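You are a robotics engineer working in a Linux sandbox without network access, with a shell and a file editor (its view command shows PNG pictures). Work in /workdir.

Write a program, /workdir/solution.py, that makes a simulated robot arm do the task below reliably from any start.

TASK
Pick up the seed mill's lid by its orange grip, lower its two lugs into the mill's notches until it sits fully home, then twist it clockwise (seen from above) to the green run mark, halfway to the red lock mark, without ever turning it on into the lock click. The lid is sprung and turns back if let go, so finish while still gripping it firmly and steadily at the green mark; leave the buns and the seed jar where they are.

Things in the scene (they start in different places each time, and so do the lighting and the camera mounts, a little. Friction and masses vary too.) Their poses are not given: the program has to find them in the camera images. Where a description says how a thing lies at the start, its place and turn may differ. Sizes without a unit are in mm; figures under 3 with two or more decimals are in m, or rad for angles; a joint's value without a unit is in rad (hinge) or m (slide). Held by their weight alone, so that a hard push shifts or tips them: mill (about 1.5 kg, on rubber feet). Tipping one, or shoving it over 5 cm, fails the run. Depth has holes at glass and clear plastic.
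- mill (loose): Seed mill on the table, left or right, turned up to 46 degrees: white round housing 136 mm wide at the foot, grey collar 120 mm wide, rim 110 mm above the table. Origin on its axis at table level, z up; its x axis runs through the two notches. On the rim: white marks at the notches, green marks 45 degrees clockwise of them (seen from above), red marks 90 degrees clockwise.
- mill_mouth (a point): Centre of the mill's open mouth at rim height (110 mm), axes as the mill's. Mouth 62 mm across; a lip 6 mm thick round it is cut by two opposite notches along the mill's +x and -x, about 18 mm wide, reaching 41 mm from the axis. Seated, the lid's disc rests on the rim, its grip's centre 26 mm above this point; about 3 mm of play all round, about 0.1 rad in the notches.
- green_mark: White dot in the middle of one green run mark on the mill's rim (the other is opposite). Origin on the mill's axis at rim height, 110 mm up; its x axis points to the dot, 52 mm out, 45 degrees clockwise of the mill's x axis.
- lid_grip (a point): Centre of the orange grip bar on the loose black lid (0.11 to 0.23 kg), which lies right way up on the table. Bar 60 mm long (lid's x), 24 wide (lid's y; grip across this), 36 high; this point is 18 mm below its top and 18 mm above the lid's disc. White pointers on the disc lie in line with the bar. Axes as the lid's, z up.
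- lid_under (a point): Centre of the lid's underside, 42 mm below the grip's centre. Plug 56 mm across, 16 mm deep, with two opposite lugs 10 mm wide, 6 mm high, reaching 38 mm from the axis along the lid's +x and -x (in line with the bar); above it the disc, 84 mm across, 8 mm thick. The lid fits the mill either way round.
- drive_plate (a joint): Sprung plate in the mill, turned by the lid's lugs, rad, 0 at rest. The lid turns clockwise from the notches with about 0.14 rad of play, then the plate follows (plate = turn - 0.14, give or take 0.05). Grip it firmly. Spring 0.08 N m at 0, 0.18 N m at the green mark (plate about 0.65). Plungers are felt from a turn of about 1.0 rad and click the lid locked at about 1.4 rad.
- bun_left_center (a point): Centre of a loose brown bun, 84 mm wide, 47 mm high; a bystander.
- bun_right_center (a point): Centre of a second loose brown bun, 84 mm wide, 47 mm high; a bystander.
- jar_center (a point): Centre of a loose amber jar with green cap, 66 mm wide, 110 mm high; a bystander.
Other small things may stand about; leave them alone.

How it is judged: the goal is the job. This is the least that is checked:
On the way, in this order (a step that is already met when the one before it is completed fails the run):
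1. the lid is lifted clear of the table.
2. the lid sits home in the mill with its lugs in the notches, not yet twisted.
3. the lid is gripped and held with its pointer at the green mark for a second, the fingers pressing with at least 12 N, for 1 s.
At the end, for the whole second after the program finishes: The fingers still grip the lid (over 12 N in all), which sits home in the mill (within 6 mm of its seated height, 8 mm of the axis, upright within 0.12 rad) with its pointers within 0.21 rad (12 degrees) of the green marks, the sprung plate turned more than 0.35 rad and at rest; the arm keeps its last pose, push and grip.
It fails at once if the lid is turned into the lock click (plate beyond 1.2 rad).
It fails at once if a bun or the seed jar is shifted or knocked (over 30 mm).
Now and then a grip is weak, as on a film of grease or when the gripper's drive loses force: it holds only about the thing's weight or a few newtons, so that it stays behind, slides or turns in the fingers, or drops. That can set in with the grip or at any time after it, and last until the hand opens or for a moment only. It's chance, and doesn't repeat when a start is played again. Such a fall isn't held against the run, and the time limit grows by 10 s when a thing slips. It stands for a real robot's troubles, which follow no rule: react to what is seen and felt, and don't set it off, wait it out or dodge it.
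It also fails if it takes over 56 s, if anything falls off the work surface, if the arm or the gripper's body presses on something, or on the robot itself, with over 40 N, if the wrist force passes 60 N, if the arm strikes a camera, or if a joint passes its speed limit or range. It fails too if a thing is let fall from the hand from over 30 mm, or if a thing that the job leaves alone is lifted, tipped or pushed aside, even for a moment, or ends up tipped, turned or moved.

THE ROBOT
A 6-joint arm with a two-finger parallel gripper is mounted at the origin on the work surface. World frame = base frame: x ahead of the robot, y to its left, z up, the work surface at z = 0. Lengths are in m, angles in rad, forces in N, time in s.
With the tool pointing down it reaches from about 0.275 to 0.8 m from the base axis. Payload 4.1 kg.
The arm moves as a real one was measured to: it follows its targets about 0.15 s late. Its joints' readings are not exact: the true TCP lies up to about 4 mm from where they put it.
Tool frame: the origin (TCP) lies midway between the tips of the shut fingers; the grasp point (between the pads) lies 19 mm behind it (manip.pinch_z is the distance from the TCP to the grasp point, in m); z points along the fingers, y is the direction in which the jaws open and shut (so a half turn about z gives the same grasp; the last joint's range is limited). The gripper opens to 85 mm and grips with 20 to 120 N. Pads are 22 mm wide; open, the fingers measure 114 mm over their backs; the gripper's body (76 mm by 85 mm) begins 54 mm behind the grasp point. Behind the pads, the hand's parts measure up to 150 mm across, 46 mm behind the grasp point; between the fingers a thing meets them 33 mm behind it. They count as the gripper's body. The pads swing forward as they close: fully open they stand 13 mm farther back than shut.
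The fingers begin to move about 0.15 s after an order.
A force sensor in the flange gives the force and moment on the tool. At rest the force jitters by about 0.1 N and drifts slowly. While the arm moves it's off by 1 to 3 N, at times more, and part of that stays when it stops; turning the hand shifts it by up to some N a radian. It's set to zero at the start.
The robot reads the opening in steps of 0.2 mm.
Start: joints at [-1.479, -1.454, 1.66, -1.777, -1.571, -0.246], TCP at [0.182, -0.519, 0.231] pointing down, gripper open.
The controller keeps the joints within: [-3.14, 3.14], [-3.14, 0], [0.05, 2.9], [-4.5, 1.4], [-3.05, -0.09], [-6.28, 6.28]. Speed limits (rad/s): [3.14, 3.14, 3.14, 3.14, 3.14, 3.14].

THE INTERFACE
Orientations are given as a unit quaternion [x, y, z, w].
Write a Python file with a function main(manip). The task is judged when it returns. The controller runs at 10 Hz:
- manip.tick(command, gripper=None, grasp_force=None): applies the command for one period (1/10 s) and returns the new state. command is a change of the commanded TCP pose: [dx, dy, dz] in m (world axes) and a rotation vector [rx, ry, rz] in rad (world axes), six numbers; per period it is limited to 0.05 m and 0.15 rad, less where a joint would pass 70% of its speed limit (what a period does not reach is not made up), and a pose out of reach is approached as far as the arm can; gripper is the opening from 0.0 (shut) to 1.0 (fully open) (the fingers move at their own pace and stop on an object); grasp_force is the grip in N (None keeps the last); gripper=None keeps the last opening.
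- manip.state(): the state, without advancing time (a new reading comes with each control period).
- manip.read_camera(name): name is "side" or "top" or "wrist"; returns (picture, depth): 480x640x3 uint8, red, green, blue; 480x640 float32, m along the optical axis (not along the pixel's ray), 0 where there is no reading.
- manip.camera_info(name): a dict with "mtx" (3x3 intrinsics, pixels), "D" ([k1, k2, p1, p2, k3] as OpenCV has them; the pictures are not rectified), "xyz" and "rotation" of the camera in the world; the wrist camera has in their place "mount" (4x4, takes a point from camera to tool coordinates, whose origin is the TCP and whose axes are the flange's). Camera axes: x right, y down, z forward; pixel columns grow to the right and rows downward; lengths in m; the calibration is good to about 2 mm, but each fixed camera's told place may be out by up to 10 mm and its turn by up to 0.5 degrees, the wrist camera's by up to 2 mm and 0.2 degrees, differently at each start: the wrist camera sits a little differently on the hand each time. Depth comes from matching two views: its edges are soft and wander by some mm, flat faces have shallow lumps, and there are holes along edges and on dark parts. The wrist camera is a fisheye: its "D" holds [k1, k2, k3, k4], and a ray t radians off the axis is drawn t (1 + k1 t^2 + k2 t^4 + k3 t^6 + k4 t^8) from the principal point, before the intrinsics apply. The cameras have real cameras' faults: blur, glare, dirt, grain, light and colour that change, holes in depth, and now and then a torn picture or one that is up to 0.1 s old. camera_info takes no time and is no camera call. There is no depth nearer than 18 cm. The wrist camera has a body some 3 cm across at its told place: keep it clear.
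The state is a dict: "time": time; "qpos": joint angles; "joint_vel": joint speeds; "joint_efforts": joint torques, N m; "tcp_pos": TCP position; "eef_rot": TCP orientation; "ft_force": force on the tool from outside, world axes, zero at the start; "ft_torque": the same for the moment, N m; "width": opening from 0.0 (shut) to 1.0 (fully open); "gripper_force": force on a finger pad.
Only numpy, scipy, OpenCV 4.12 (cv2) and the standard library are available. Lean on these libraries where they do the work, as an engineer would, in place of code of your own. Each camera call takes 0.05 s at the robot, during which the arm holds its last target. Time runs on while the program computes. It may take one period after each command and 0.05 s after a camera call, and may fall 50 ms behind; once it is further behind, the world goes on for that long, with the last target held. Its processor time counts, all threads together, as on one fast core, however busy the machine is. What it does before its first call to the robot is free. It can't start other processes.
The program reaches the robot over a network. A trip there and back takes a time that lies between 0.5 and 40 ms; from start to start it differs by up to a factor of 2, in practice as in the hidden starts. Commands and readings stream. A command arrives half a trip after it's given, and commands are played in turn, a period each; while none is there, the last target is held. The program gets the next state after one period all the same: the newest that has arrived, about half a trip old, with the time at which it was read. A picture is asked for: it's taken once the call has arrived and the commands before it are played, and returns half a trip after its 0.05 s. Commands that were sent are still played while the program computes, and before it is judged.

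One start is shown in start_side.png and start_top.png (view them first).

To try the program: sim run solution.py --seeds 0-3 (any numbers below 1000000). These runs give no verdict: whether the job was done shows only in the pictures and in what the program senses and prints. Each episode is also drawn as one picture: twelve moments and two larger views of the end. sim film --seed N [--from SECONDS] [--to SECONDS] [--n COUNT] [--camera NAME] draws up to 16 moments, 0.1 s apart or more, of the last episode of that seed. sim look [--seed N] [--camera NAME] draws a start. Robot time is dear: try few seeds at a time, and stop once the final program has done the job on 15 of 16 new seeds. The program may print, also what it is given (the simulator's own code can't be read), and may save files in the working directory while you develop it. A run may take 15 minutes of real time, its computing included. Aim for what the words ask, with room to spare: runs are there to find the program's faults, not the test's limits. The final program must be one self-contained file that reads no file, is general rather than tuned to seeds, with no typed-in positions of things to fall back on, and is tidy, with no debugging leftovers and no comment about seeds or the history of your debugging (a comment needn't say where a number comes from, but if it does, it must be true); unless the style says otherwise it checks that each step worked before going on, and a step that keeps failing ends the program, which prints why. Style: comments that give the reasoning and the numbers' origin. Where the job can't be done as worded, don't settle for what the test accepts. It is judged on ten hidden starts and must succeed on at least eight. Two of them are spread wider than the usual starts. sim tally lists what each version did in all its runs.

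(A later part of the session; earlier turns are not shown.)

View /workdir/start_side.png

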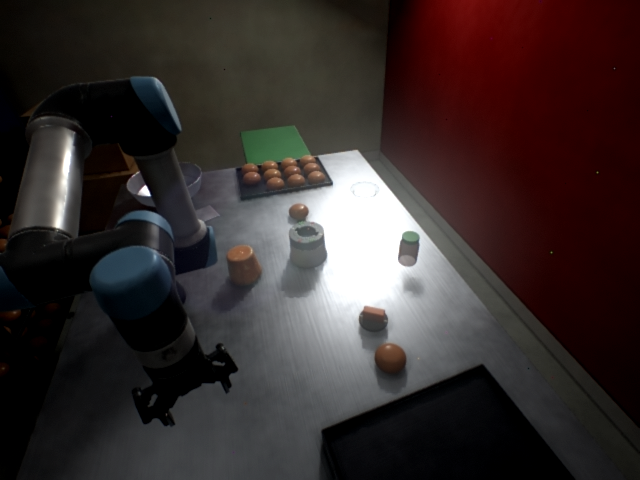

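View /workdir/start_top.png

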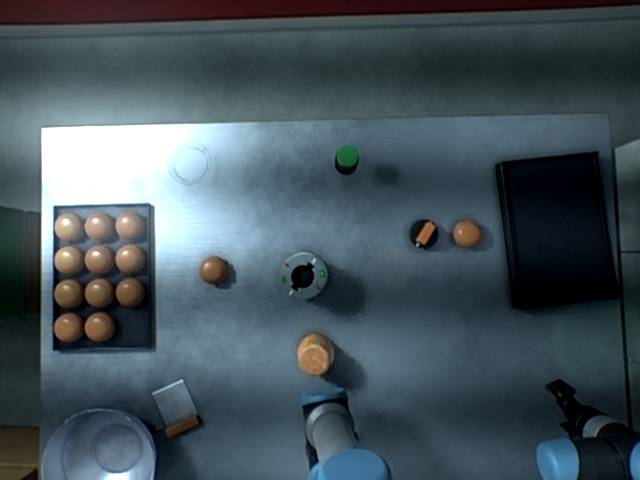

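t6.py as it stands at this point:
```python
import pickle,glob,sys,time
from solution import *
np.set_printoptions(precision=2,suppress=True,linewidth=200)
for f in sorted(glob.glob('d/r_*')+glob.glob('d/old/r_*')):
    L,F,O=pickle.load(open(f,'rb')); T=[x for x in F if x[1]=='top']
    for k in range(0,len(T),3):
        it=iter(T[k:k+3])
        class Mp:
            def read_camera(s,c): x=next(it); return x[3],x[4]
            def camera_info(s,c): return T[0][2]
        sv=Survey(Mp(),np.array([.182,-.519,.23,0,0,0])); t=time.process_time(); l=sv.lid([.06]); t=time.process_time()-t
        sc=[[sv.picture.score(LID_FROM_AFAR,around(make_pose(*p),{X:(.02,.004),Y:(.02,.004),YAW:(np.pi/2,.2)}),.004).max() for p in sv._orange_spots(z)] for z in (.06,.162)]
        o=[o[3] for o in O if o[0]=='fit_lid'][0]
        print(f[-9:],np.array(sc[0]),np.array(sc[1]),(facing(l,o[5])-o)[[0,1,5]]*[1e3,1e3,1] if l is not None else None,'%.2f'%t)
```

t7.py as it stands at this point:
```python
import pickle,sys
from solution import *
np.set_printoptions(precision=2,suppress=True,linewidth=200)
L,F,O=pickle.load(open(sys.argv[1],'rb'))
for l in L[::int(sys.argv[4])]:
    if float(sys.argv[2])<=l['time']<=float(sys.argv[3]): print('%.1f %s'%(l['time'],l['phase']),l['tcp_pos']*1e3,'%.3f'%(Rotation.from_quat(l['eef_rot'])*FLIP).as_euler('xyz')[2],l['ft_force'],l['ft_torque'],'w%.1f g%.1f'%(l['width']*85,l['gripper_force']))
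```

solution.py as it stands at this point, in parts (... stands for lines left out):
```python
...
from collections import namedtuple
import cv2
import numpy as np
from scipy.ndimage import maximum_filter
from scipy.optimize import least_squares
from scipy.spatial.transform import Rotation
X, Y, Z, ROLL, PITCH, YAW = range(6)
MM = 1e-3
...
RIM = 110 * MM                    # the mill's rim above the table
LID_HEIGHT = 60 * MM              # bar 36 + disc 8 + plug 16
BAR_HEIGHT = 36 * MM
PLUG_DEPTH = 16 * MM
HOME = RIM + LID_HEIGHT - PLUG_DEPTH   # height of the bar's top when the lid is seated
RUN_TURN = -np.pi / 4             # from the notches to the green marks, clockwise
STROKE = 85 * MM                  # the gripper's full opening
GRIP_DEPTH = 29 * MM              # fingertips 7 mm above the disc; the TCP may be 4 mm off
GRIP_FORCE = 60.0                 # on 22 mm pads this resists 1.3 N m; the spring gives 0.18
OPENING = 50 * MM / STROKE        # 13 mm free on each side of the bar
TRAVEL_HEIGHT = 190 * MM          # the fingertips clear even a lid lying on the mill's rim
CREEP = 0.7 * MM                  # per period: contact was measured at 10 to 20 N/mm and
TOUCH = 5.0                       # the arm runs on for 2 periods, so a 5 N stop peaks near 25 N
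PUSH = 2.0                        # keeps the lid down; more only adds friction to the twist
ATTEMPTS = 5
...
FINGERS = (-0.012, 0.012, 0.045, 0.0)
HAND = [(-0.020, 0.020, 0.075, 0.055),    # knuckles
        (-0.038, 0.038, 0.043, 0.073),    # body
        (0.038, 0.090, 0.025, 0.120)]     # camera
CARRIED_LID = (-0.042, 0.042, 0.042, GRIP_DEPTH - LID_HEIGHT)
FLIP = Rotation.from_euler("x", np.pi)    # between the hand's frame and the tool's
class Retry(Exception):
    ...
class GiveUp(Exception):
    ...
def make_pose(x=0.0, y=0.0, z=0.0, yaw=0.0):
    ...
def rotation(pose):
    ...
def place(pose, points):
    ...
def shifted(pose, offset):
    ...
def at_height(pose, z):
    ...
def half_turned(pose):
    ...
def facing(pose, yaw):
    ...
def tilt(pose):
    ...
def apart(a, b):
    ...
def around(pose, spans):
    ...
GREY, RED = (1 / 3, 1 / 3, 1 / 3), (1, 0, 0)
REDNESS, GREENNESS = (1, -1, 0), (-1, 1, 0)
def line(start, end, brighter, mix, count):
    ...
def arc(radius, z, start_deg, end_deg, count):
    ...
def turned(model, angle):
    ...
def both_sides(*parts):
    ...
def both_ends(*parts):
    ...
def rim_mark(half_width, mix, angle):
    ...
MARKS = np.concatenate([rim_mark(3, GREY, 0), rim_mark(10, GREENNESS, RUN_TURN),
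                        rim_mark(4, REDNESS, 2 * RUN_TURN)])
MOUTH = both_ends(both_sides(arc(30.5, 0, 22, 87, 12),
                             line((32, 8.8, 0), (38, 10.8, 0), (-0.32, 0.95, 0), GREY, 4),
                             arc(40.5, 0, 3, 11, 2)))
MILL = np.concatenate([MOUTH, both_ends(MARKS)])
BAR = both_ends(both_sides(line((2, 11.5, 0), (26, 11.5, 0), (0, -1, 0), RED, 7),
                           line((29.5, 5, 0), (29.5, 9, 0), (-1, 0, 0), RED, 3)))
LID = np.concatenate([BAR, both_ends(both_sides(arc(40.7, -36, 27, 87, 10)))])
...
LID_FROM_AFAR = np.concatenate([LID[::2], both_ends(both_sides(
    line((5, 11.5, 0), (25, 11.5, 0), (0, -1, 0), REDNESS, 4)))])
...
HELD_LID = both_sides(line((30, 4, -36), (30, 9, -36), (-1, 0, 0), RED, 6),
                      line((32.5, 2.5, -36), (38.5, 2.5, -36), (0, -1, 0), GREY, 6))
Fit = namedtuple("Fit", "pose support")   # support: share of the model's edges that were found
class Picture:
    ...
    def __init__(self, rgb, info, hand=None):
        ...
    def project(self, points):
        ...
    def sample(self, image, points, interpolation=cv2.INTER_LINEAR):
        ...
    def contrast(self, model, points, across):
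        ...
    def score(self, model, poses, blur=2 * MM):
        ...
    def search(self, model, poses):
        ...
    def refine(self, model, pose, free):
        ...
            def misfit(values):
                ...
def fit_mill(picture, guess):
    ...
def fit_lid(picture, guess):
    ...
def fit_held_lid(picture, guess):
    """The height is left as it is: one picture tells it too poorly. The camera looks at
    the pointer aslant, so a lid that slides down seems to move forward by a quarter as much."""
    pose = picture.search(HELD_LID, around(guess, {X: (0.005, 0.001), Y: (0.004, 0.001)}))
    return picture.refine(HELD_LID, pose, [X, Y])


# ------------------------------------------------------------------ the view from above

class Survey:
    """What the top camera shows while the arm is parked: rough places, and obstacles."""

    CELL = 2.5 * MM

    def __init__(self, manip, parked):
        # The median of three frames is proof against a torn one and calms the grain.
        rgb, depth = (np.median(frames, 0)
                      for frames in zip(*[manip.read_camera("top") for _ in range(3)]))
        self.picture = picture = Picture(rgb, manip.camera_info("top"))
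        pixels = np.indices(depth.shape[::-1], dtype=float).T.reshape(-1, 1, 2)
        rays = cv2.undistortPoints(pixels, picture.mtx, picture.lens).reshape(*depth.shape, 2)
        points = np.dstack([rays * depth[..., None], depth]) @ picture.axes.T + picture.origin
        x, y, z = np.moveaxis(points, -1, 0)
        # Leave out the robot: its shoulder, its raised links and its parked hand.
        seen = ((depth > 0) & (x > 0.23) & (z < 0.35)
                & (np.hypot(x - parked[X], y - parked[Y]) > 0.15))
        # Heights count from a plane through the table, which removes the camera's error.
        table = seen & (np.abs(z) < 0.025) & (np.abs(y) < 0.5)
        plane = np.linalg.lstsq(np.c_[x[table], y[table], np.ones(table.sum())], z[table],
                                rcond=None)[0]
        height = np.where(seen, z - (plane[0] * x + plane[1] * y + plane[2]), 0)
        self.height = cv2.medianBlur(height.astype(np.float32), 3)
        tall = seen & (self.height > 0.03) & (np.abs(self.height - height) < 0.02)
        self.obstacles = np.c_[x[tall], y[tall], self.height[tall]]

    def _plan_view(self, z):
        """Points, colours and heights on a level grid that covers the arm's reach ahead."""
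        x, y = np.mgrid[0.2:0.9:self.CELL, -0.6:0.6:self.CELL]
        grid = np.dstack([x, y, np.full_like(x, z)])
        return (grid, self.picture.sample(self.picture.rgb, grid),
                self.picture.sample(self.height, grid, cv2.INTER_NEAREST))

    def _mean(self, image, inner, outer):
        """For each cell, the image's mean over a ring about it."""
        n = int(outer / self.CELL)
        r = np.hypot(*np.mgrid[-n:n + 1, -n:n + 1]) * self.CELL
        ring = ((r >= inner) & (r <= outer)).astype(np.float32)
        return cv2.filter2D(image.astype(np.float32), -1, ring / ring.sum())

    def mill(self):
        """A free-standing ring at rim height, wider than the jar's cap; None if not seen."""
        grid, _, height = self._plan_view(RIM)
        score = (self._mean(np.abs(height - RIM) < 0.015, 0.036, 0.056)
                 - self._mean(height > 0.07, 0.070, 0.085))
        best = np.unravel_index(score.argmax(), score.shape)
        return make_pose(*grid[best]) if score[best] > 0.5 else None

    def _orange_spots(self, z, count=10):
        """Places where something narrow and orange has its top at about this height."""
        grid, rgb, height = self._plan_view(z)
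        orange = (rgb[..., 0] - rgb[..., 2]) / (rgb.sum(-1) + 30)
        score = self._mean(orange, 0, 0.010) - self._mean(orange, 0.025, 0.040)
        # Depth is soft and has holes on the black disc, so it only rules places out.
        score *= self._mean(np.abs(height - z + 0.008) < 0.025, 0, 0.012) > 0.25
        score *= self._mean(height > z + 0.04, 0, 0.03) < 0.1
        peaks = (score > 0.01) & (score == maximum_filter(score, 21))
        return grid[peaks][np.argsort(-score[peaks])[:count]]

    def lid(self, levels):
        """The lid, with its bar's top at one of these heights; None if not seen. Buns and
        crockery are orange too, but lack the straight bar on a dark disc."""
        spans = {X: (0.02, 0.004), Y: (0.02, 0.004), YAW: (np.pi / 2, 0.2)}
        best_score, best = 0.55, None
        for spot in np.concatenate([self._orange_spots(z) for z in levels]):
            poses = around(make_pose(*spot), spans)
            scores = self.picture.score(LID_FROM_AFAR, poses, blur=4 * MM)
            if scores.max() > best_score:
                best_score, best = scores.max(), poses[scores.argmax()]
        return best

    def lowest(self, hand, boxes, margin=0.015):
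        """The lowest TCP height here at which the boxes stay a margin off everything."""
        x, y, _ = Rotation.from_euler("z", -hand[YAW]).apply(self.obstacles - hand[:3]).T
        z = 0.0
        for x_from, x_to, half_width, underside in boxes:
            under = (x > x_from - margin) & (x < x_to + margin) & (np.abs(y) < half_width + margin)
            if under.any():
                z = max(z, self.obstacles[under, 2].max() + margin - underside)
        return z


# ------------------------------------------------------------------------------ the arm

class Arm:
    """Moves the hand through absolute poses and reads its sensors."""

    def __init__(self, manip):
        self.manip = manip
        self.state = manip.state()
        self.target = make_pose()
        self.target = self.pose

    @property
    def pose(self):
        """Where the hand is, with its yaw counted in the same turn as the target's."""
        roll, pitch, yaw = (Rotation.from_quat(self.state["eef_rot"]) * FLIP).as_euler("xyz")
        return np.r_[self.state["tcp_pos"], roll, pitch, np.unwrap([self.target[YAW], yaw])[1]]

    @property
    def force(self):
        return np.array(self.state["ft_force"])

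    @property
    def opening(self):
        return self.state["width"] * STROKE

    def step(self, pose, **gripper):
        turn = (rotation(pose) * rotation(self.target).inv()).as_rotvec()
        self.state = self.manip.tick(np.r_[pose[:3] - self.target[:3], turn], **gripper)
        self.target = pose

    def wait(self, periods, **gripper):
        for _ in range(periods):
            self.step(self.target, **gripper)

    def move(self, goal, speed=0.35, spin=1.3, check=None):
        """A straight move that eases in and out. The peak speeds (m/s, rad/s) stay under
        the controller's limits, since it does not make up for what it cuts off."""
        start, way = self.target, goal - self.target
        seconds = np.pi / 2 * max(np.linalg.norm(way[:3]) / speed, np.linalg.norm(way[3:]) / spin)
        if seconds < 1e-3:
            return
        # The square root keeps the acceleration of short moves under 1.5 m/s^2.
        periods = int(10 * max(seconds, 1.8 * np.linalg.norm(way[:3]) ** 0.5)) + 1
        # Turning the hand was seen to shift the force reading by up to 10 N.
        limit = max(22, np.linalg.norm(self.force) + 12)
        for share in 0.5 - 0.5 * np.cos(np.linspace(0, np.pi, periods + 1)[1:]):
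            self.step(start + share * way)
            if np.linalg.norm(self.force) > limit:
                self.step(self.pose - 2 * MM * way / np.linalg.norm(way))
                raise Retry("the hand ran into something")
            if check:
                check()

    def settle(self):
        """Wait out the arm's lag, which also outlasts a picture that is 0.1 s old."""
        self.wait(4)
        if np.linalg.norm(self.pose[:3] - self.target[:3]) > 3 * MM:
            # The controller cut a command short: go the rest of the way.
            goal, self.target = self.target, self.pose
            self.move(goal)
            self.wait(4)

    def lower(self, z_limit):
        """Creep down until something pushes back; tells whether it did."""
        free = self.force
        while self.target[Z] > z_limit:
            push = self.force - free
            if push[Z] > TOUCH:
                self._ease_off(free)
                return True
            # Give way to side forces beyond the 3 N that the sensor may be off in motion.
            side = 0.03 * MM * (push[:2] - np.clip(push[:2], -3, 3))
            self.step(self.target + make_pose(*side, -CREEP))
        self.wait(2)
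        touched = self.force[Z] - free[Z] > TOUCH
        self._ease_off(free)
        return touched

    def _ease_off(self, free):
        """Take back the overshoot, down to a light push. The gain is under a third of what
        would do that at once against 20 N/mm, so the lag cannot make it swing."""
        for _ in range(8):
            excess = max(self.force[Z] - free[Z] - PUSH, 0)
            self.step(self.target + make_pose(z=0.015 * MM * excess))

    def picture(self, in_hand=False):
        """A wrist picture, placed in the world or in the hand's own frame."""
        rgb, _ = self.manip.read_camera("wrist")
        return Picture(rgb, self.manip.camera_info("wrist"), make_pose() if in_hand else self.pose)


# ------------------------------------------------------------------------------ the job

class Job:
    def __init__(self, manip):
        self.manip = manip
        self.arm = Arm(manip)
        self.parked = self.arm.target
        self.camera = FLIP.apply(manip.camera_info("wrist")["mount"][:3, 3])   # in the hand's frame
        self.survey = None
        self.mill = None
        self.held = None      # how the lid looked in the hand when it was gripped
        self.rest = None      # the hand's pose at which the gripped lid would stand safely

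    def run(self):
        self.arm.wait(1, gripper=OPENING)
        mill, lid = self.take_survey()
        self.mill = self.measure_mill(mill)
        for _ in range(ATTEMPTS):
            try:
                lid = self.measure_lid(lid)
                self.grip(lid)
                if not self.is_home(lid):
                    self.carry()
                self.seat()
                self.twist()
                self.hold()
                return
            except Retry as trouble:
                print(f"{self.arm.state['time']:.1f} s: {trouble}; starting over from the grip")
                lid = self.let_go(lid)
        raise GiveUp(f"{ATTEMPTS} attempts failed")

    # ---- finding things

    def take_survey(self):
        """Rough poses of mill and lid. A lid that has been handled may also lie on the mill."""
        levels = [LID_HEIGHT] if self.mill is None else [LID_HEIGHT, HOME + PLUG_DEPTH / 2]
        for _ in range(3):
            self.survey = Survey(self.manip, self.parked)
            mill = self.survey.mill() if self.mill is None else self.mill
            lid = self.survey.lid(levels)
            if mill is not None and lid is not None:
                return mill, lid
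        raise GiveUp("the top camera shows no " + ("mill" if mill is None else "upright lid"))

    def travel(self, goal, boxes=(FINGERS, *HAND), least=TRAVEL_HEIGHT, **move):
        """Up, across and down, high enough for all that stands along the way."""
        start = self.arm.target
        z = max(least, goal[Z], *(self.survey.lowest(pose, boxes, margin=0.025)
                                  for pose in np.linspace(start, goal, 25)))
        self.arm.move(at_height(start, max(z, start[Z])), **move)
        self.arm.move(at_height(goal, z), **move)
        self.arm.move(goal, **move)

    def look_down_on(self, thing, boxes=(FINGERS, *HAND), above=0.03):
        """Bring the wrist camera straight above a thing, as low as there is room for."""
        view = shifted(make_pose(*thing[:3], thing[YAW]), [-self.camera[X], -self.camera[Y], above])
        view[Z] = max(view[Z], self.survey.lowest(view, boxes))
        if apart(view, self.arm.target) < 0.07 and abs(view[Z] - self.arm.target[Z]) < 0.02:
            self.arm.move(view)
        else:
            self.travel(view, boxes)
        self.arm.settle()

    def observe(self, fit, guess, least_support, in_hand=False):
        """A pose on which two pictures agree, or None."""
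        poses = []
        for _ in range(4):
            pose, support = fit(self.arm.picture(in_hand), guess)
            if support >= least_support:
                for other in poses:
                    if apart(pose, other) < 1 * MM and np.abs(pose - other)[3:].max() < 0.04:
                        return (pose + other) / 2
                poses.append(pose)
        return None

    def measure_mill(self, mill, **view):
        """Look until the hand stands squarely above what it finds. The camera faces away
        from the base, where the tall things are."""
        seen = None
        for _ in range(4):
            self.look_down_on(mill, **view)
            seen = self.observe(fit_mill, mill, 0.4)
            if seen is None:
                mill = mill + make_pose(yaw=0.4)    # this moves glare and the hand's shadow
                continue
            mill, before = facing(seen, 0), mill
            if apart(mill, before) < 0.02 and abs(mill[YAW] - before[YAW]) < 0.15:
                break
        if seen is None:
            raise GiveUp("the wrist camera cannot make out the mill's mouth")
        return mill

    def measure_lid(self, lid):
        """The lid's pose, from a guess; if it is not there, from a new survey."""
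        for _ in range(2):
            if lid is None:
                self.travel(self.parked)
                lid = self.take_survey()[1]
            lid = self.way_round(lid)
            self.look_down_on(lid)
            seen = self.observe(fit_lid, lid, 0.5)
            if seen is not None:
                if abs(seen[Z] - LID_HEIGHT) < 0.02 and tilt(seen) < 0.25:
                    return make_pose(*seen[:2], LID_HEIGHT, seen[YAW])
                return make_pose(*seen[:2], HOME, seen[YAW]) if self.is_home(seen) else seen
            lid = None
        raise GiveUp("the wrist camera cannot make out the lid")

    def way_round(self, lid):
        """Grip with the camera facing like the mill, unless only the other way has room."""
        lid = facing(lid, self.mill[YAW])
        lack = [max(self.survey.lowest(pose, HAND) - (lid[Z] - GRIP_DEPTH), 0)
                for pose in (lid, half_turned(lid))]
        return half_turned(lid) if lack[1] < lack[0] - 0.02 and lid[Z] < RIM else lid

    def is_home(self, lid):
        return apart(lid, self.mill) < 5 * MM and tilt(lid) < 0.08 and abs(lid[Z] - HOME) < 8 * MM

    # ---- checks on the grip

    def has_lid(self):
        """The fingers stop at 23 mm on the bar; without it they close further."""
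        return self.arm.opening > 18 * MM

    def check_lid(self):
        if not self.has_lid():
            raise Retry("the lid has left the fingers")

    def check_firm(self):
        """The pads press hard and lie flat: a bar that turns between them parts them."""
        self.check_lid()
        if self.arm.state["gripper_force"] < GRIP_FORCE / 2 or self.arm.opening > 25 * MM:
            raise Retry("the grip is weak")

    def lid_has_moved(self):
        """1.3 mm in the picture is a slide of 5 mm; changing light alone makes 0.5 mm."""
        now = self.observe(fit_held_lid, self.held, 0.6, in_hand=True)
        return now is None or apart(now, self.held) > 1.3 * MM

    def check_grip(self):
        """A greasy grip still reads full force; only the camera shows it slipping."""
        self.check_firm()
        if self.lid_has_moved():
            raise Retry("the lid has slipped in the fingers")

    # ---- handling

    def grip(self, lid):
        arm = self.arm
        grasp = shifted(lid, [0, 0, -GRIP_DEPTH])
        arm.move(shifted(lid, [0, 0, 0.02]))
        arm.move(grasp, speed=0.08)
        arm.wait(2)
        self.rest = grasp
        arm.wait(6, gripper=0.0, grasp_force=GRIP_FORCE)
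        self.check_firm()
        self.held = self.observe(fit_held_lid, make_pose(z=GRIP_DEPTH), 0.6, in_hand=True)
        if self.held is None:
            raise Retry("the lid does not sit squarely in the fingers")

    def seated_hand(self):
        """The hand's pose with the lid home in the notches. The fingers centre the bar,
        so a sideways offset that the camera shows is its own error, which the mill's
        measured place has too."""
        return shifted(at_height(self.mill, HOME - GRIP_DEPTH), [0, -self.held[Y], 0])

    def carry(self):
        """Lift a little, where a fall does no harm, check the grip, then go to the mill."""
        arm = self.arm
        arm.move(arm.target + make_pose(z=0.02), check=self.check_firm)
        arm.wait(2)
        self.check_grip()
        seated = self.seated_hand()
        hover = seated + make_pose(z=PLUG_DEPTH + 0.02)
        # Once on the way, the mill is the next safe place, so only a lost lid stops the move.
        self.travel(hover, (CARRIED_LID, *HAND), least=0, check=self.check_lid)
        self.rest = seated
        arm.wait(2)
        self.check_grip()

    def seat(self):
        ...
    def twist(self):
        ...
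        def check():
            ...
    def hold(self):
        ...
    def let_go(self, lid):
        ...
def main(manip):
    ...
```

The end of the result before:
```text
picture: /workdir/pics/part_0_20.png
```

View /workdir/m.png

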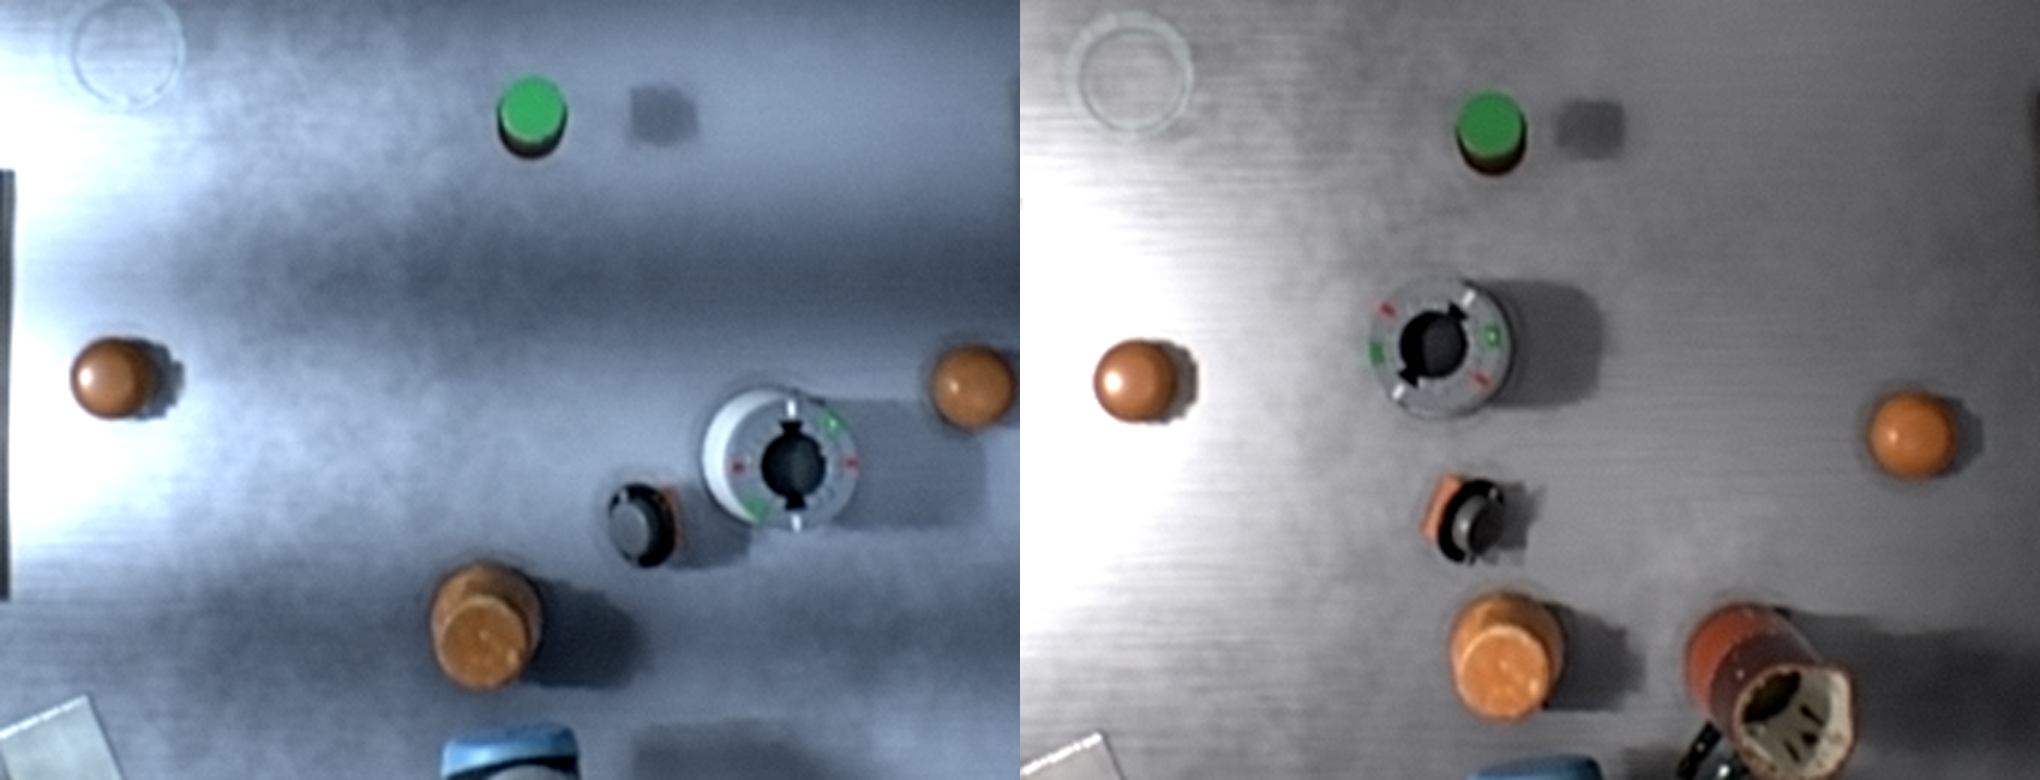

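```bash
cd /workdir; python3 - <<'E'
s=open('solution.py').read()
def rep(a,b):
    global s
    assert s.count(a)==1,a
    s=s.replace(a,b)
rep("""        self.obstacles = np.c_[x[tall], y[tall], self.height[tall]]
""","""        self.obstacles = np.c_[x[tall], y[tall], self.height[tall]]
        self.height[depth == 0] = np.nan
""")
i=s.index("    def mill(self):"); j=s.index("    def lowest(")
s=s[:i]+'''    @staticmethod
    def _peaks(grid, score, least, count):
        peaks = (score > least) & (score == maximum_filter(score, 21))
        return grid[peaks][np.argsort(-score[peaks])[:count]]

    def _best_match(self, model, spots):
        """The pose near one of the spots at which the model fits best, or None. Mill and
        lid were seen to score above 0.7, most other things below 0.55."""
        spans = {X: (0.02, 0.004), Y: (0.02, 0.004), YAW: (np.pi / 2, 0.2)}
        best_score, best = 0.55, None
        for spot in spots:
            poses = around(make_pose(*spot), spans)
            scores = self.picture.score(model, poses, blur=4 * MM)
            if scores.max() > best_score:
                best_score, best = scores.max(), poses[scores.argmax()]
        return best

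    def mill(self):
        """A free-standing ring at rim height with a dark, notched mouth. Glare punches
        holes in the depth, so a part of the ring is enough to have a look."""
        grid, _, height = self._plan_view(RIM)
        score = (self._mean(np.abs(height - RIM) < 0.015, 0.036, 0.056)
                 + 0.3 * self._mean(np.isnan(height), 0.036, 0.056)
                 - self._mean(height > 0.07, 0.070, 0.085))
        return self._best_match(MOUTH, self._peaks(grid, score, 0.15, 6))

    def lid(self, levels):
        """Something narrow and orange with its top at one of these heights. Buns and
        crockery are orange too, but lack the straight bar on a dark disc."""
        spots = []
        for z in levels:
            grid, rgb, height = self._plan_view(z)
            orange = (rgb[..., 0] - rgb[..., 2]) / (rgb.sum(-1) + 30)
            score = self._mean(orange, 0, 0.010) - self._mean(orange, 0.025, 0.040)
            # Depth is soft and has holes on the black disc, so it only rules places out.
            score *= self._mean(np.abs(height - z + 0.008) > 0.025, 0, 0.012) < 0.75
            score *= self._mean(height > z + 0.04, 0, 0.03) < 0.1
            spots.extend(self._peaks(grid, score, 0.01, 10))
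        return self._best_match(LID_FROM_AFAR, spots)

'''+s[j:]
i=s.index("    def lid_has_moved"); j=s.index("    # ---- handling")
s=s[:i]+'''    def check_grip(self, must_see=False):
        """A greasy grip still reads full force; only the camera shows it slipping. 1.3 mm
        in the picture is a slide of 5 mm, and changing light alone makes about 0.5 mm.
        A pointer lost from sight counts as a slip only while the lid hangs free."""
        self.check_firm()
        if self.held is not None:
            now = self.observe(fit_held_lid, self.held, 0.6, in_hand=True)
            if must_see if now is None else apart(now, self.held) > 1.3 * MM:
                raise Retry("the lid has slipped in the fingers")

'''+s[j:]
rep("""        arm.move(shifted(lid, [0, 0, 0.02]))
        arm.move(grasp, speed=0.08)
        arm.wait(2)
""","""        above = shifted(lid, [0, 0, 0.02])
        clear = self.survey.lowest(grasp, HAND) if lid[Z] < RIM else 0
        arm.move(at_height(above, max(above[Z], clear)))
        arm.move(at_height(grasp, max(grasp[Z], clear)), speed=0.08)
        arm.wait(2)
        # Close beside something tall, the rest of the way is felt out.
        if clear > grasp[Z] + CREEP and arm.lower(grasp[Z]):
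            raise GiveUp("there is no room for the hand beside the lid")
""")
rep("""        if self.held is None:
            raise Retry("the lid does not sit squarely in the fingers")
""","""        if self.held is None:
            print("The camera cannot make out the gripped lid; going by feel")
""")
rep("""        return shifted(at_height(self.mill, HOME - GRIP_DEPTH), [0, -self.held[Y], 0])""",
"""        error = 0 if self.held is None else self.held[Y]
        return shifted(at_height(self.mill, HOME - GRIP_DEPTH), [0, -error, 0])""")
s=s.replace("""        arm.wait(2)
        self.check_grip()""","""        arm.wait(2)
        self.check_grip(must_see=True)""")
rep("self.arm.opening > 25 * MM","self.arm.opening > 24.5 * MM")
rep('''"""The pads press hard and lie flat: a bar that turns between them parts them."""''','''"""The pads press hard and lie flat: a bar turned by 0.07 rad parts them by 1.5 mm."""''')
rep("""        self.mill = self.measure_mill(mill)
""","""        self.mill = self.measure_mill(facing(mill, 0))
""")
open('solution.py','w').write(s)
E
mv d/r_* d/old
cat > t6.py <<'E'
import pickle,glob,sys,time
from solution import *
np.set_printoptions(precision=2,suppress=True,linewidth=200)
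bm=Survey._best_match
def spy(s,model,spots):
    s.sc=np.sort([s.picture.score(model,around(make_pose(*p),{X:(.02,.004),Y:(.02,.004),YAW:(np.pi/2,.2)}),.004).max() for p in spots])[::-1][:2]; return bm(s,model,spots)
Survey._best_match=spy
for f in sorted(glob.glob('d/r_*')+glob.glob('d/old/r_*')):
    L,F,O=pickle.load(open(f,'rb')); T=[x for x in F if x[1]=='top']; it=iter(T)
    class Mp:
        def read_camera(s,c): x=next(it); return x[3],x[4]
        def camera_info(s,c): return T[0][2]
    sv=Survey(Mp(),np.array([.182,-.519,.23,0,0,0])); l=sv.lid([.06]); a=sv.sc; m=sv.mill(); b=sv.sc
    o=[o[3] for o in O if o[0]=='fit_lid'][0]; om=[o[3] for o in O if o[0]=='fit_mill'][0]
    sv.height[:]=np.where(sv.height>.03,np.nan,sv.height); m2=sv.mill(); l2=sv.lid([.06])
    e=lambda l,o:(facing(l,o[5])-o)[[0,1,5]]*[1e3,1e3,1] if l is not None else None
    print(f[-9:],a,e(l,o),b,e(m,om),'| holes',e(m2,m),e(l2,l))
E
OMP_NUM_THREADS=1 python3 t6.py
```

```text
95301.pkl [0.91 0.44] [10.18  0.15 -0.1 ] [0.99 0.36] [11.37  1.76  0.05] | holes [1.5 1.5 0. ] [0. 0. 0.]
95612.pkl [0.76 0.45] [6.01 1.86 0.02] [0.97 0.4 ] [ 9.01  2.26 -0.03] | holes [0.5 1.5 0. ] [0. 0. 0.]
99781.pkl [0.95 0.42] [ 0.82 -7.83  0.11] [0.98 0.38] [ 1.14 -5.62  0.07] | holes [ 0.  -2.5  0. ] [0. 0. 0.]
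26525.pkl [0.94 0.32] [-6.46 12.88 -0.04] [0.98 0.4 ] [-4.64 11.27  0.08] | holes [-1.5  1.   0. ] [0. 0. 0.]
53733.pkl [0.94 0.42] [ 0.65 -3.55  0.04] [0.99 0.45] [-3.65  2.77 -0.05] | holes [0. 1. 0.] [0. 0. 0.]
54636.pkl [0.94 0.43] [-9.22  2.93  0.04] [0.97 0.38] [-3.9   2.38  0.07] | holes [-1. -1.  0.] [0. 0. 0.]
56486.pkl [0.95 0.43] [ 1.29 -6.07 -0.05] [1.   0.38] [-3.05 -4.84 -0.  ] | holes [0.  0.5 0. ] [0. 0. 0.]
57594.pkl [0.89 0.45] [-2.66 -4.35  0.01] [0.99 0.37] [ 1.23 -4.22  0.04] | holes [-1.5  0.   0. ] [0. 0. 0.]
83435.pkl [0.82 0.55] [413.66 342.78  -0.4 ] [0.99 0.52] [11.73  4.98 -0.05] | holes [-1.  0.  0.] [0. 0. 0.]
95123.pkl [0.87 0.39] [-0.03 -5.16 -0.07] [0.98 0.4 ] [ 4.09 -4.06 -0.06] | holes [-1.5 -1.   0. ] [0. 0. 0.]
07002.pkl [0.97 0.43] [ 2.95  6.92 -0.11] [0.97 0.34] [ 2.29  7.47 -0.09] | holes [-2.5  0.   0. ] [0. 0. 0.]
07841.pkl [0.82 0.55] [8.89 2.82 0.1 ] [0.99 0.52] [11.63  4.91 -0.05] | holes [-1.  0.  0.] [0. 0. 0.]
18580.pkl [0.95 0.46] [-10.44  -3.19   0.12] [1.  0.3] [-6.99 -1.6  -0.05] | holes [0.  1.5 0. ] [0. 0. 0.]
21304.pkl [0.96 0.52] [-1.83  2.38 -0.03] [1.   0.46] [ 2.54  1.16 -0.04] | holes [ 0.  -1.5  0. ] [0. 0. 0.]
46897.pkl [0.92 0.47] [ 9.15  5.44 -0.01] [0.98 0.4 ] [ 7.79  4.03 -0.02] | holes [1.5 1.5 0. ] [0. 0. 0.]
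50622.pkl [0.95 0.47] [-3.54  6.03  0.08] [0.99 0.42] [0.61 7.9  0.02] | holes [-1.  0.  0.] [0. 0. 0.]
66006.pkl [0.93 0.46] [-1.18  0.09 -0.07] [0.97 0.45] [-0.83  4.22 -0.07] | holes [ 1.5 -0.5  0. ] [0. 0. 0.]
66194.pkl [0.95 0.43] [-4.74 -9.05  0.15] [0.99 0.17] [-3.87 -6.88  0.04] | holes [-1.  -1.5  0. ] [0. 0. 0.]
32840.pkl [0.94 0.47] [ 0.42 -7.67 -0.05] [0.99 0.41] [ -2.99 -13.01  -0.04] | holes [0.5 1.5 0. ] [0. 0. 0.]
72214.pkl [0.95 0.46] [ 8.26  6.94 -0.02] [0.98 0.39] [8.52 7.72 0.06] | holes [0.  1.5 0. ] [0. 0. 0.]
18463.pkl [0.94 0.41] [ 1.54 -1.54  0.07] [1.   0.42] [-2.45 -3.27 -0.05] | holes [-1.  -1.5  0. ] [0. 0. 0.]
80968.pkl [0.95 0.38] [ 0.98 -9.14 -0.06] [0.98 0.3 ] [ 4.29 -5.97  0.02] | holes [-2.5  0.   0. ] [0. 0. 0.]
```

```bash
cd /workdir; cat > inj.py <<'E'

def inject(s,k):
    j=_C.get('job'); st=s.m.state()
    if j is None or _C['ph']!='carry' and 'n' not in _C: return k
    if MODE in('aim','rim') and 'e' not in _C:
        _C['e']=1; _C['true']=j.mill.copy(); j.mill=j.mill+make_pose(*((.004,.005) if MODE=='aim' else (.0,.016)))
    if 'n' not in _C:
        d=np.linalg.norm(st['tcp_pos'][:2]-j.mill[:2]); z=st['tcp_pos'][2]
        if {'rise':z>.06,'early':z>.158,'rim':d<.002,'aim':False}[MODE]:
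            _C['n']=0; print('  INJECT',st['time'],d,z)
    if 'n' in _C and _C['n']<4:
        _C['n']+=1
        if _C['n']==4 and 'true' in _C: j.mill=_C['true']
        if 'gripper' not in k: return dict(gripper=.36 if _C['n']<4 else 0.)
    return k
E
mk(){ (cat solution.py wrap.py inj.py; echo "MODE='$2'") > inj_$1.py; sim run inj_$1.py --seeds $1 | grep -v -e printed -e '  held' -e ' hold '| cut -c1-220; }
mk 24 rise; mk 25 early; mk 26 aim; mk 27 rim
```

```text
seed 24: ran (29.87 s, 0.85 s of it while the program computed)
  peaks (forces smoothed over 0.04 s; joint_speed as a share of its limit): {'wrist_N': 15.16, 'joint_speed': 0.4}
      take_survey  0.1   
      measure_mill 3.7 [ 520.5 -158.7  110.     0.     0.    11.9]  
      measure_lid  7.2 [ 571.6  206.    60.     0.     0.  -651.7]  
      INJECT 11.0083 0.3680973058036214 0.06766988607610974
    11.6 s: the lid has left the fingers; starting over from the grip
      let_go       12.1 [ 571.6  206.    60.     0.     0.  -651.7]  
      measure_lid  14.0 [ 574.5  210.3   60.     0.     0.  -679.4]  
      carry        20.1   
      seat         24.8   z=125.7 F[ 1.9 -1.8  3.9] Tz 0.00 w23.0 g61
      twist        26.8   z=125.7 F[-2.7 -2.9  3.3] Tz 0.36 w23.0 g61
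    Holding the lid at 61 N; after the twist its pointer was not seen against the green mark
      sup m0.99 m0.99 l1.00 l1.00 h1.00 h1.00 h1.00 h1.00 l0.97 l0.99 h1.00 h1.00 h1.00 h1.00 h1.00 h1.00 h1.00 h1.00 h1.00 h1.00 h1.00 h1.00
       d/r_1799218723739.pkl
seed 24 drawn, picture: /workdir/pics/film_29_24.png
1 run
seed 25: ran (18.87 s, 1.59 s of it while the program computed)
  peaks (forces smoothed over 0.04 s; joint_speed as a share of its limit): {'wrist_N': 5.98, 'joint_speed': 0.31}
      take_survey  0.1   
      measure_mill 4.4 [ 449.8   79.5  110.     0.     0.  -209.5]  
      measure_lid  7.9 [  490.8  -169.7    60.      0.      0.  -1764.3]  
      INJECT 12.1167 0.25256191970832104 0.16404536243643128
    12.7 s: the lid has left the fingers; starting over from the grip
      let_go       13.2   
    Stopped: the top camera shows no upright lid
      sup m0.98 m0.98 l0.99 l0.99 h1.00 h1.00 h1.00 h1.00
       d/r_1799218757780.pkl
seed 25 drawn, picture: /workdir/pics/film_30_25.png
1 run
seed 26: ran (27.64 s, 0.96 s of it while the program computed)
  peaks (forces smoothed over 0.04 s; joint_speed as a share of its limit): {'wrist_N': 13.6, 'joint_speed': 0.32}
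      take_survey  0.1   
      measure_mill 4.7 [563.7  70.8 110.    0.    0.  339.6]  
      measure_lid  7.3 [ 473.8 -103.7   60.     0.     0.   560.8]  
      carry        12.8   
    15.3 s: the lid landed on the rim; aiming again
      measure_mill 17.4 [563.8  70.9 110.    0.    0.  337.6]  
      seat         22.6   z=125.4 F[0.3 0.4 2.3] Tz -0.01 w23.0 g59
      twist        24.6   z=125.4 F[0.1 0.3 3.6] Tz 0.43 w23.0 g60
    Holding the lid at 60 N; after the twist its pointer was -0.9 deg from the green mark
      sup m0.98 m0.99 l1.00 l1.00 h1.00 h1.00 h1.00 h1.00 h1.00 h1.00 h1.00 h1.00 m0.81 m0.82 h1.00 h1.00 h1.00 h1.00 h1.00 h0.96
       d/r_1799218799878.pkl
seed 26 drawn, picture: /workdir/pics/film_31_26.png
1 run
seed 27: ran (31.22 s, 1.08 s of it while the program computed)
  peaks (forces smoothed over 0.04 s; joint_speed as a share of its limit): {'wrist_N': 44.04, 'joint_speed': 0.42}
      take_survey  0.1   
      measure_mill 3.8 [ 454.6 -140.   110.     0.     0.  -280.6]  
      measure_lid  7.3 [ 468.2  230.5   60.     0.     0.  -872.5]  
      INJECT 13.3583 0.0017846747665590803 0.16275194894712797
      carry        13.5   
    15.2 s: the lid has slipped in the fingers; starting over from the grip
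      let_go       16.3 [ 455.  -122.5  174.5    0.     0.  -280.6]  
      measure_lid  17.2 [ 455.5 -124.7  169.6   45.4    6.8 -293.8]  
      carry        21.5   
      seat         26.1   z=125.5 F[0.9 1.9 3.2] Tz 0.03 w23.0 g61
      twist        28.1   z=125.6 F[-1.3 -0.4  5.4] Tz 0.35 w23.0 g61
    Holding the lid at 61 N; after the twist its pointer was -2.0 deg from the green mark
      sup m0.98 m0.99 l0.96 l0.96 h1.00 h1.00 h1.00 h1.00 h1.00 h1.00 h1.00 h1.00 l0.93 l0.91 h1.00 h1.00 h1.00 h1.00 h1.00 h1.00 h1.00 h1.00 h1.00 h1.00 h1.00 h1.00
       d/r_1799218858533.pkl
seed 27 drawn, picture: /workdir/pics/film_32_27.png
1 run
```

```bash
cd /workdir; python3 t7.py d/r_1799218858533.pkl 13 21 1 | cut -c1-130; python3 - <<'E'
import pickle,cv2,numpy as np
L,F,O=pickle.load(open('d/r_1799218757780.pkl','rb')); a=cv2.resize(F[-1][3][160:400,200:440,::-1],None,fx=3,fy=3,interpolation=cv2.INTER_CUBIC)
L,F,O=pickle.load(open('d/r_1799218723739.pkl','rb')); b=cv2.resize(F[-1][3][170:290,260:380,::-1],None,fx=6,fy=6,interpolation=cv2.INTER_CUBIC)
cv2.imwrite('m.png',np.hstack([a,b]))
E
```

View /workdir/m.png

```text
13.1 carry [ 455.42 -112.62  168.45] -0.298 [-0.4   1.47 -2.11] [-0.05  0.02  0.02] w23.0 g59.8
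13.2 carry [ 455.11 -119.33  168.13] -0.287 [ 0.42  1.24 -1.32] [-0.02  0.01  0.01] w23.0 g59.8
13.3 carry [ 454.98 -121.64  165.86] -0.283 [-0.54  2.78 -1.55] [0.05 0.02 0.01] w23.0 g59.8
13.4 carry [ 454.87 -122.23  162.75] -0.281 [-0.4   2.72 -2.52] [0.06 0.02 0.02] w23.0 g59.8
13.5 carry [ 454.86 -122.34  161.34] -0.281 [-0.05  2.45 -1.96] [0.09 0.02 0.01] w23.0 g59.8
13.7 seat [ 455.03 -122.53  160.74] -0.281 [-0.12  3.11  0.95] [0.08 0.04 0.  ] w30.7 g0.0
13.8 seat [ 455.06 -122.55  158.15] -0.281 [-0.3   2.69  0.75] [0.08 0.03 0.01] w30.7 g0.0
13.9 seat [ 455.02 -122.53  152.85] -0.281 [0.07 2.05 0.18] [0.09 0.03 0.01] w30.7 g0.0
14.0 seat [ 454.99 -122.51  148.47] -0.281 [-0.44  3.3   2.69] [ 0.73 -0.07  0.02] w25.9 g1.7
14.1 seat [ 455.71 -122.85  147.96] -0.280 [-4.6   4.98 26.56] [1.05 1.21 0.04] w23.0 g58.3
14.2 seat [ 455.9  -122.97  147.93] -0.280 [-5.45  5.43 28.72] [1.1  1.37 0.04] w23.0 g58.7
14.3 seat [ 455.95 -122.98  147.85] -0.280 [-6.03  5.82 30.6 ] [1.15 1.46 0.05] w23.0 g59.1
14.4 seat [ 456.16 -123.12  147.74] -0.280 [-7.1   5.42 37.08] [1.22 1.59 0.06] w23.0 g60.1
14.5 seat [ 456.39 -123.22  147.61] -0.280 [-7.92  6.52 42.52] [1.37 1.89 0.08] w23.0 g61.2
14.6 seat [ 456.43 -123.27  147.58] -0.280 [-8.2   6.6  43.35] [1.42 1.98 0.08] w23.0 g61.4
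14.7 seat [ 456.41 -123.29  147.61] -0.280 [-7.21  5.85 41.39] [1.3  1.81 0.06] w23.0 g61.2
14.8 seat [ 456.39 -123.25  147.64] -0.280 [-6.32  6.   38.59] [1.17 1.54 0.06] w23.0 g60.8
14.9 seat [ 456.34 -123.25  147.69] -0.280 [-5.67  5.09 36.55] [1.05 1.31 0.05] w23.0 g60.4
15.0 seat [ 456.33 -123.23  147.72] -0.280 [-4.66  5.16 34.82] [0.95 1.11 0.05] w23.0 g60.0
15.1 seat [ 456.32 -123.22  147.77] -0.281 [-4.68  4.63 33.34] [0.89 0.98 0.04] w23.0 g59.8
15.2 seat [ 456.29 -123.2   147.77] -0.280 [-4.32  4.23 32.78] [0.82 0.88 0.05] w23.0 g59.6
15.4 let_go [ 456.28 -123.22  147.77] -0.281 [-3.65  4.61 31.78] [0.78 0.79 0.04] w23.0 g59.5
15.5 let_go [ 455.78 -122.95  147.06] -0.280 [ 0.03  2.24 -0.64] [ 0.1  -0.    0.01] w27.7 g0.0
15.6 let_go [ 454.98 -122.49  145.65] -0.281 [-0.47  2.35  0.24] [0.09 0.03 0.01] w42.3 g0.0
15.7 let_go [ 455.   -122.5   145.56] -0.281 [-0.19  2.7   0.21] [0.09 0.02 0.03] w50.0 g0.0
15.8 let_go [ 454.97 -122.47  145.5 ] -0.281 [-0.33  2.54  0.29] [0.07 0.02 0.02] w50.0 g0.0
15.9 let_go [ 454.92 -122.46  145.97] -0.281 [-0.59  2.73 -0.37] [0.07 0.02 0.02] w50.0 g0.0
16.0 let_go [ 454.83 -122.44  150.03] -0.281 [-0.63  2.43 -1.04] [0.1  0.03 0.01] w50.0 g0.0
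16.1 let_go [ 454.93 -122.48  160.76] -0.281 [-0.26  1.82 -1.12] [0.08 0.02 0.01] w50.0 g0.0
16.2 let_go [ 455.16 -122.62  176.21] -0.281 [-1.08  1.6  -1.1 ] [ 0.08  0.01 -0.01] w50.0 g0.0
16.3 let_go [ 455.31 -122.66  191.01] -0.281 [0.06 2.04 0.29] [0.07 0.03 0.01] w50.0 g0.0
16.4 measure_lid [ 454.7  -122.46  200.1 ] -0.281 [0.12 2.5  0.92] [ 0.06 -0.04  0.01] w50.0 g0.0
16.5 measure_lid [ 449.84 -120.71  203.34] -0.281 [0.59 1.85 0.76] [ 0.02 -0.12  0.01] w50.0 g0.0
16.6 measure_lid [ 437.68 -116.26  204.32] -0.281 [ 0.45  1.38 -0.25] [ 0.04 -0.09  0.01] w50.0 g0.0
16.7 measure_lid [ 420.49 -109.98  204.72] -0.281 [-0.34  1.64  0.61] [0.06 0.01 0.02] w50.0 g0.0
16.8 measure_lid [ 404.22 -103.91  204.84] -0.281 [-1.14  3.24  0.43] [0.13 0.14 0.01] w50.0 g0.0
16.9 measure_lid [ 394.28 -100.19  204.79] -0.281 [-0.81  2.92  0.48] [0.13 0.13 0.  ] w50.0 g0.0
17.0 measure_lid [390.65 -98.83 204.75] -0.281 [-0.67  2.32  0.2 ] [0.1  0.04 0.  ] w50.0 g0.0
17.1 measure_lid [389.62 -98.44 204.66] -0.281 [-0.18  2.35  0.61] [0.09 0.02 0.01] w50.0 g0.0
17.2 measure_lid [389.28 -98.33 204.55] -0.281 [-0.24  2.38  0.62] [0.1  0.01 0.02] w50.0 g0.0
17.7 grip [389.78 -98.48 204.37] -0.281 [-0.89  2.67  0.35] [0.12 0.08 0.02] w50.0 g0.0
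17.8 grip [ 394.51 -100.41  203.52] -0.282 [-1.58  3.48 -0.34] [0.16 0.17 0.01] w50.0 g0.0
17.9 grip [ 406.59 -105.42  201.07] -0.284 [-2.15  2.58  0.21] [0.12 0.14 0.01] w50.0 g0.0
18.0 grip [ 423.76 -112.59  197.34] -0.287 [-0.9   2.86 -1.02] [0.04 0.02 0.03] w50.0 g0.0
18.1 grip [ 440.08 -119.4   193.39] -0.291 [ 1.02  1.05 -0.66] [-0.03 -0.08 -0.  ] w50.0 g0.0
18.2 grip [ 450.13 -123.59  190.72] -0.293 [0.33 1.36 0.27] [-0.06 -0.09  0.02] w50.0 g0.0
18.3 grip [ 453.89 -125.08  188.82] -0.294 [-0.14  2.11  0.44] [-0.   -0.02  0.02] w50.0 g0.0
18.4 grip [ 455.02 -125.4   186.11] -0.294 [-0.28  2.36  0.23] [0.   0.01 0.01] w50.0 g0.0
18.5 grip [ 455.33 -125.3   181.57] -0.294 [-0.25  2.65  1.27] [0.01 0.02 0.01] w50.0 g0.0
18.6 grip [ 455.46 -125.06  175.53] -0.294 [ 0.13  2.33 -0.07] [0.01 0.03 0.02] w50.0 g0.0
18.7 grip [ 455.53 -124.77  168.45] -0.294 [-0.26  1.56  0.81] [0.01 0.03 0.02] w50.0 g0.0
18.8 grip [ 455.57 -124.4   161.09] -0.294 [-0.66  2.5  -0.01] [0.03 0.03 0.02] w50.0 g0.0
18.9 grip [ 455.6  -124.07  154.12] -0.294 [-0.35  2.35  0.18] [-0.    0.04  0.01] w50.0 g0.0
19.0 grip [ 455.61 -123.78  148.28] -0.294 [-0.77  2.66  0.37] [0.   0.02 0.01] w50.0 g0.0
19.1 grip [ 455.63 -123.57  144.03] -0.294 [0.09 2.96 0.56] [0.01 0.03 0.02] w50.0 g0.0
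19.2 grip [ 455.61 -123.46  141.73] -0.294 [-0.19  2.26  0.24] [0.   0.04 0.02] w50.0 g0.0
19.3 grip [ 455.63 -123.45  140.94] -0.294 [-0.19  2.53 -0.15] [0.   0.03 0.01] w50.0 g0.0
19.4 grip [ 455.66 -123.44  140.76] -0.294 [-0.7   2.73  0.36] [0.01 0.03 0.01] w50.0 g0.0
19.5 grip [ 455.66 -123.44  140.71] -0.294 [-0.55  2.43  0.41] [0.01 0.01 0.02] w45.3 g0.0
19.6 grip [ 455.65 -123.45  140.7 ] -0.294 [-0.45  2.48  0.25] [0.02 0.03 0.02] w30.7 g0.0
19.7 grip [ 455.76 -123.52  140.83] -0.294 [-0.6   2.03  2.21] [-0.    0.09  0.02] w23.0 g60.9
19.8 grip [ 455.74 -123.54  140.84] -0.294 [-0.62  2.31  2.42] [-0.01  0.07  0.02] w23.0 g60.9
19.9 grip [ 455.73 -123.51  140.8 ] -0.294 [-0.59  2.43  2.29] [-0.02  0.06  0.01] w23.0 g60.9
20.1 carry [ 455.61 -123.44  141.14] -0.294 [-0.38  2.7  -2.38] [-0.01  0.04  0.02] w23.0 g60.4
20.2 carry [ 455.45 -123.32  144.3 ] -0.294 [-0.81  2.49 -2.95] [-0.01  0.06  0.  ] w23.0 g60.4
20.3 carry [ 455.57 -123.41  151.37] -0.294 [-0.18  2.44 -1.83] [-0.02  0.03  0.01] w23.0 g60.4
20.4 carry [ 455.68 -123.44  157.32] -0.294 [-0.64  2.74 -2.05] [-0.    0.03  0.02] w23.0 g60.4
20.5 carry [ 455.67 -123.43  159.72] -0.294 [-0.23  2.61 -2.25] [-0.01  0.04  0.02] w23.0 g60.4
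20.7 carry [ 455.52 -123.34  160.78] -0.294 [-0.3   2.7  -2.77] [-0.01  0.03  0.02] w23.0 g60.4
20.8 carry [ 455.52 -123.35  163.17] -0.294 [-0.02  2.17 -2.74] [-0.02  0.04  0.02] w23.0 g60.4
20.9 carry [ 455.54 -123.83  166.4 ] -0.294 [-0.16  2.23 -1.57] [0.02 0.03 0.01] w23.0 g60.4
21.0 carry [ 455.42 -126.56  167.9 ] -0.291 [-0.54  2.67 -2.21] [0.07 0.03 0.02] w23.0 g60.5
```

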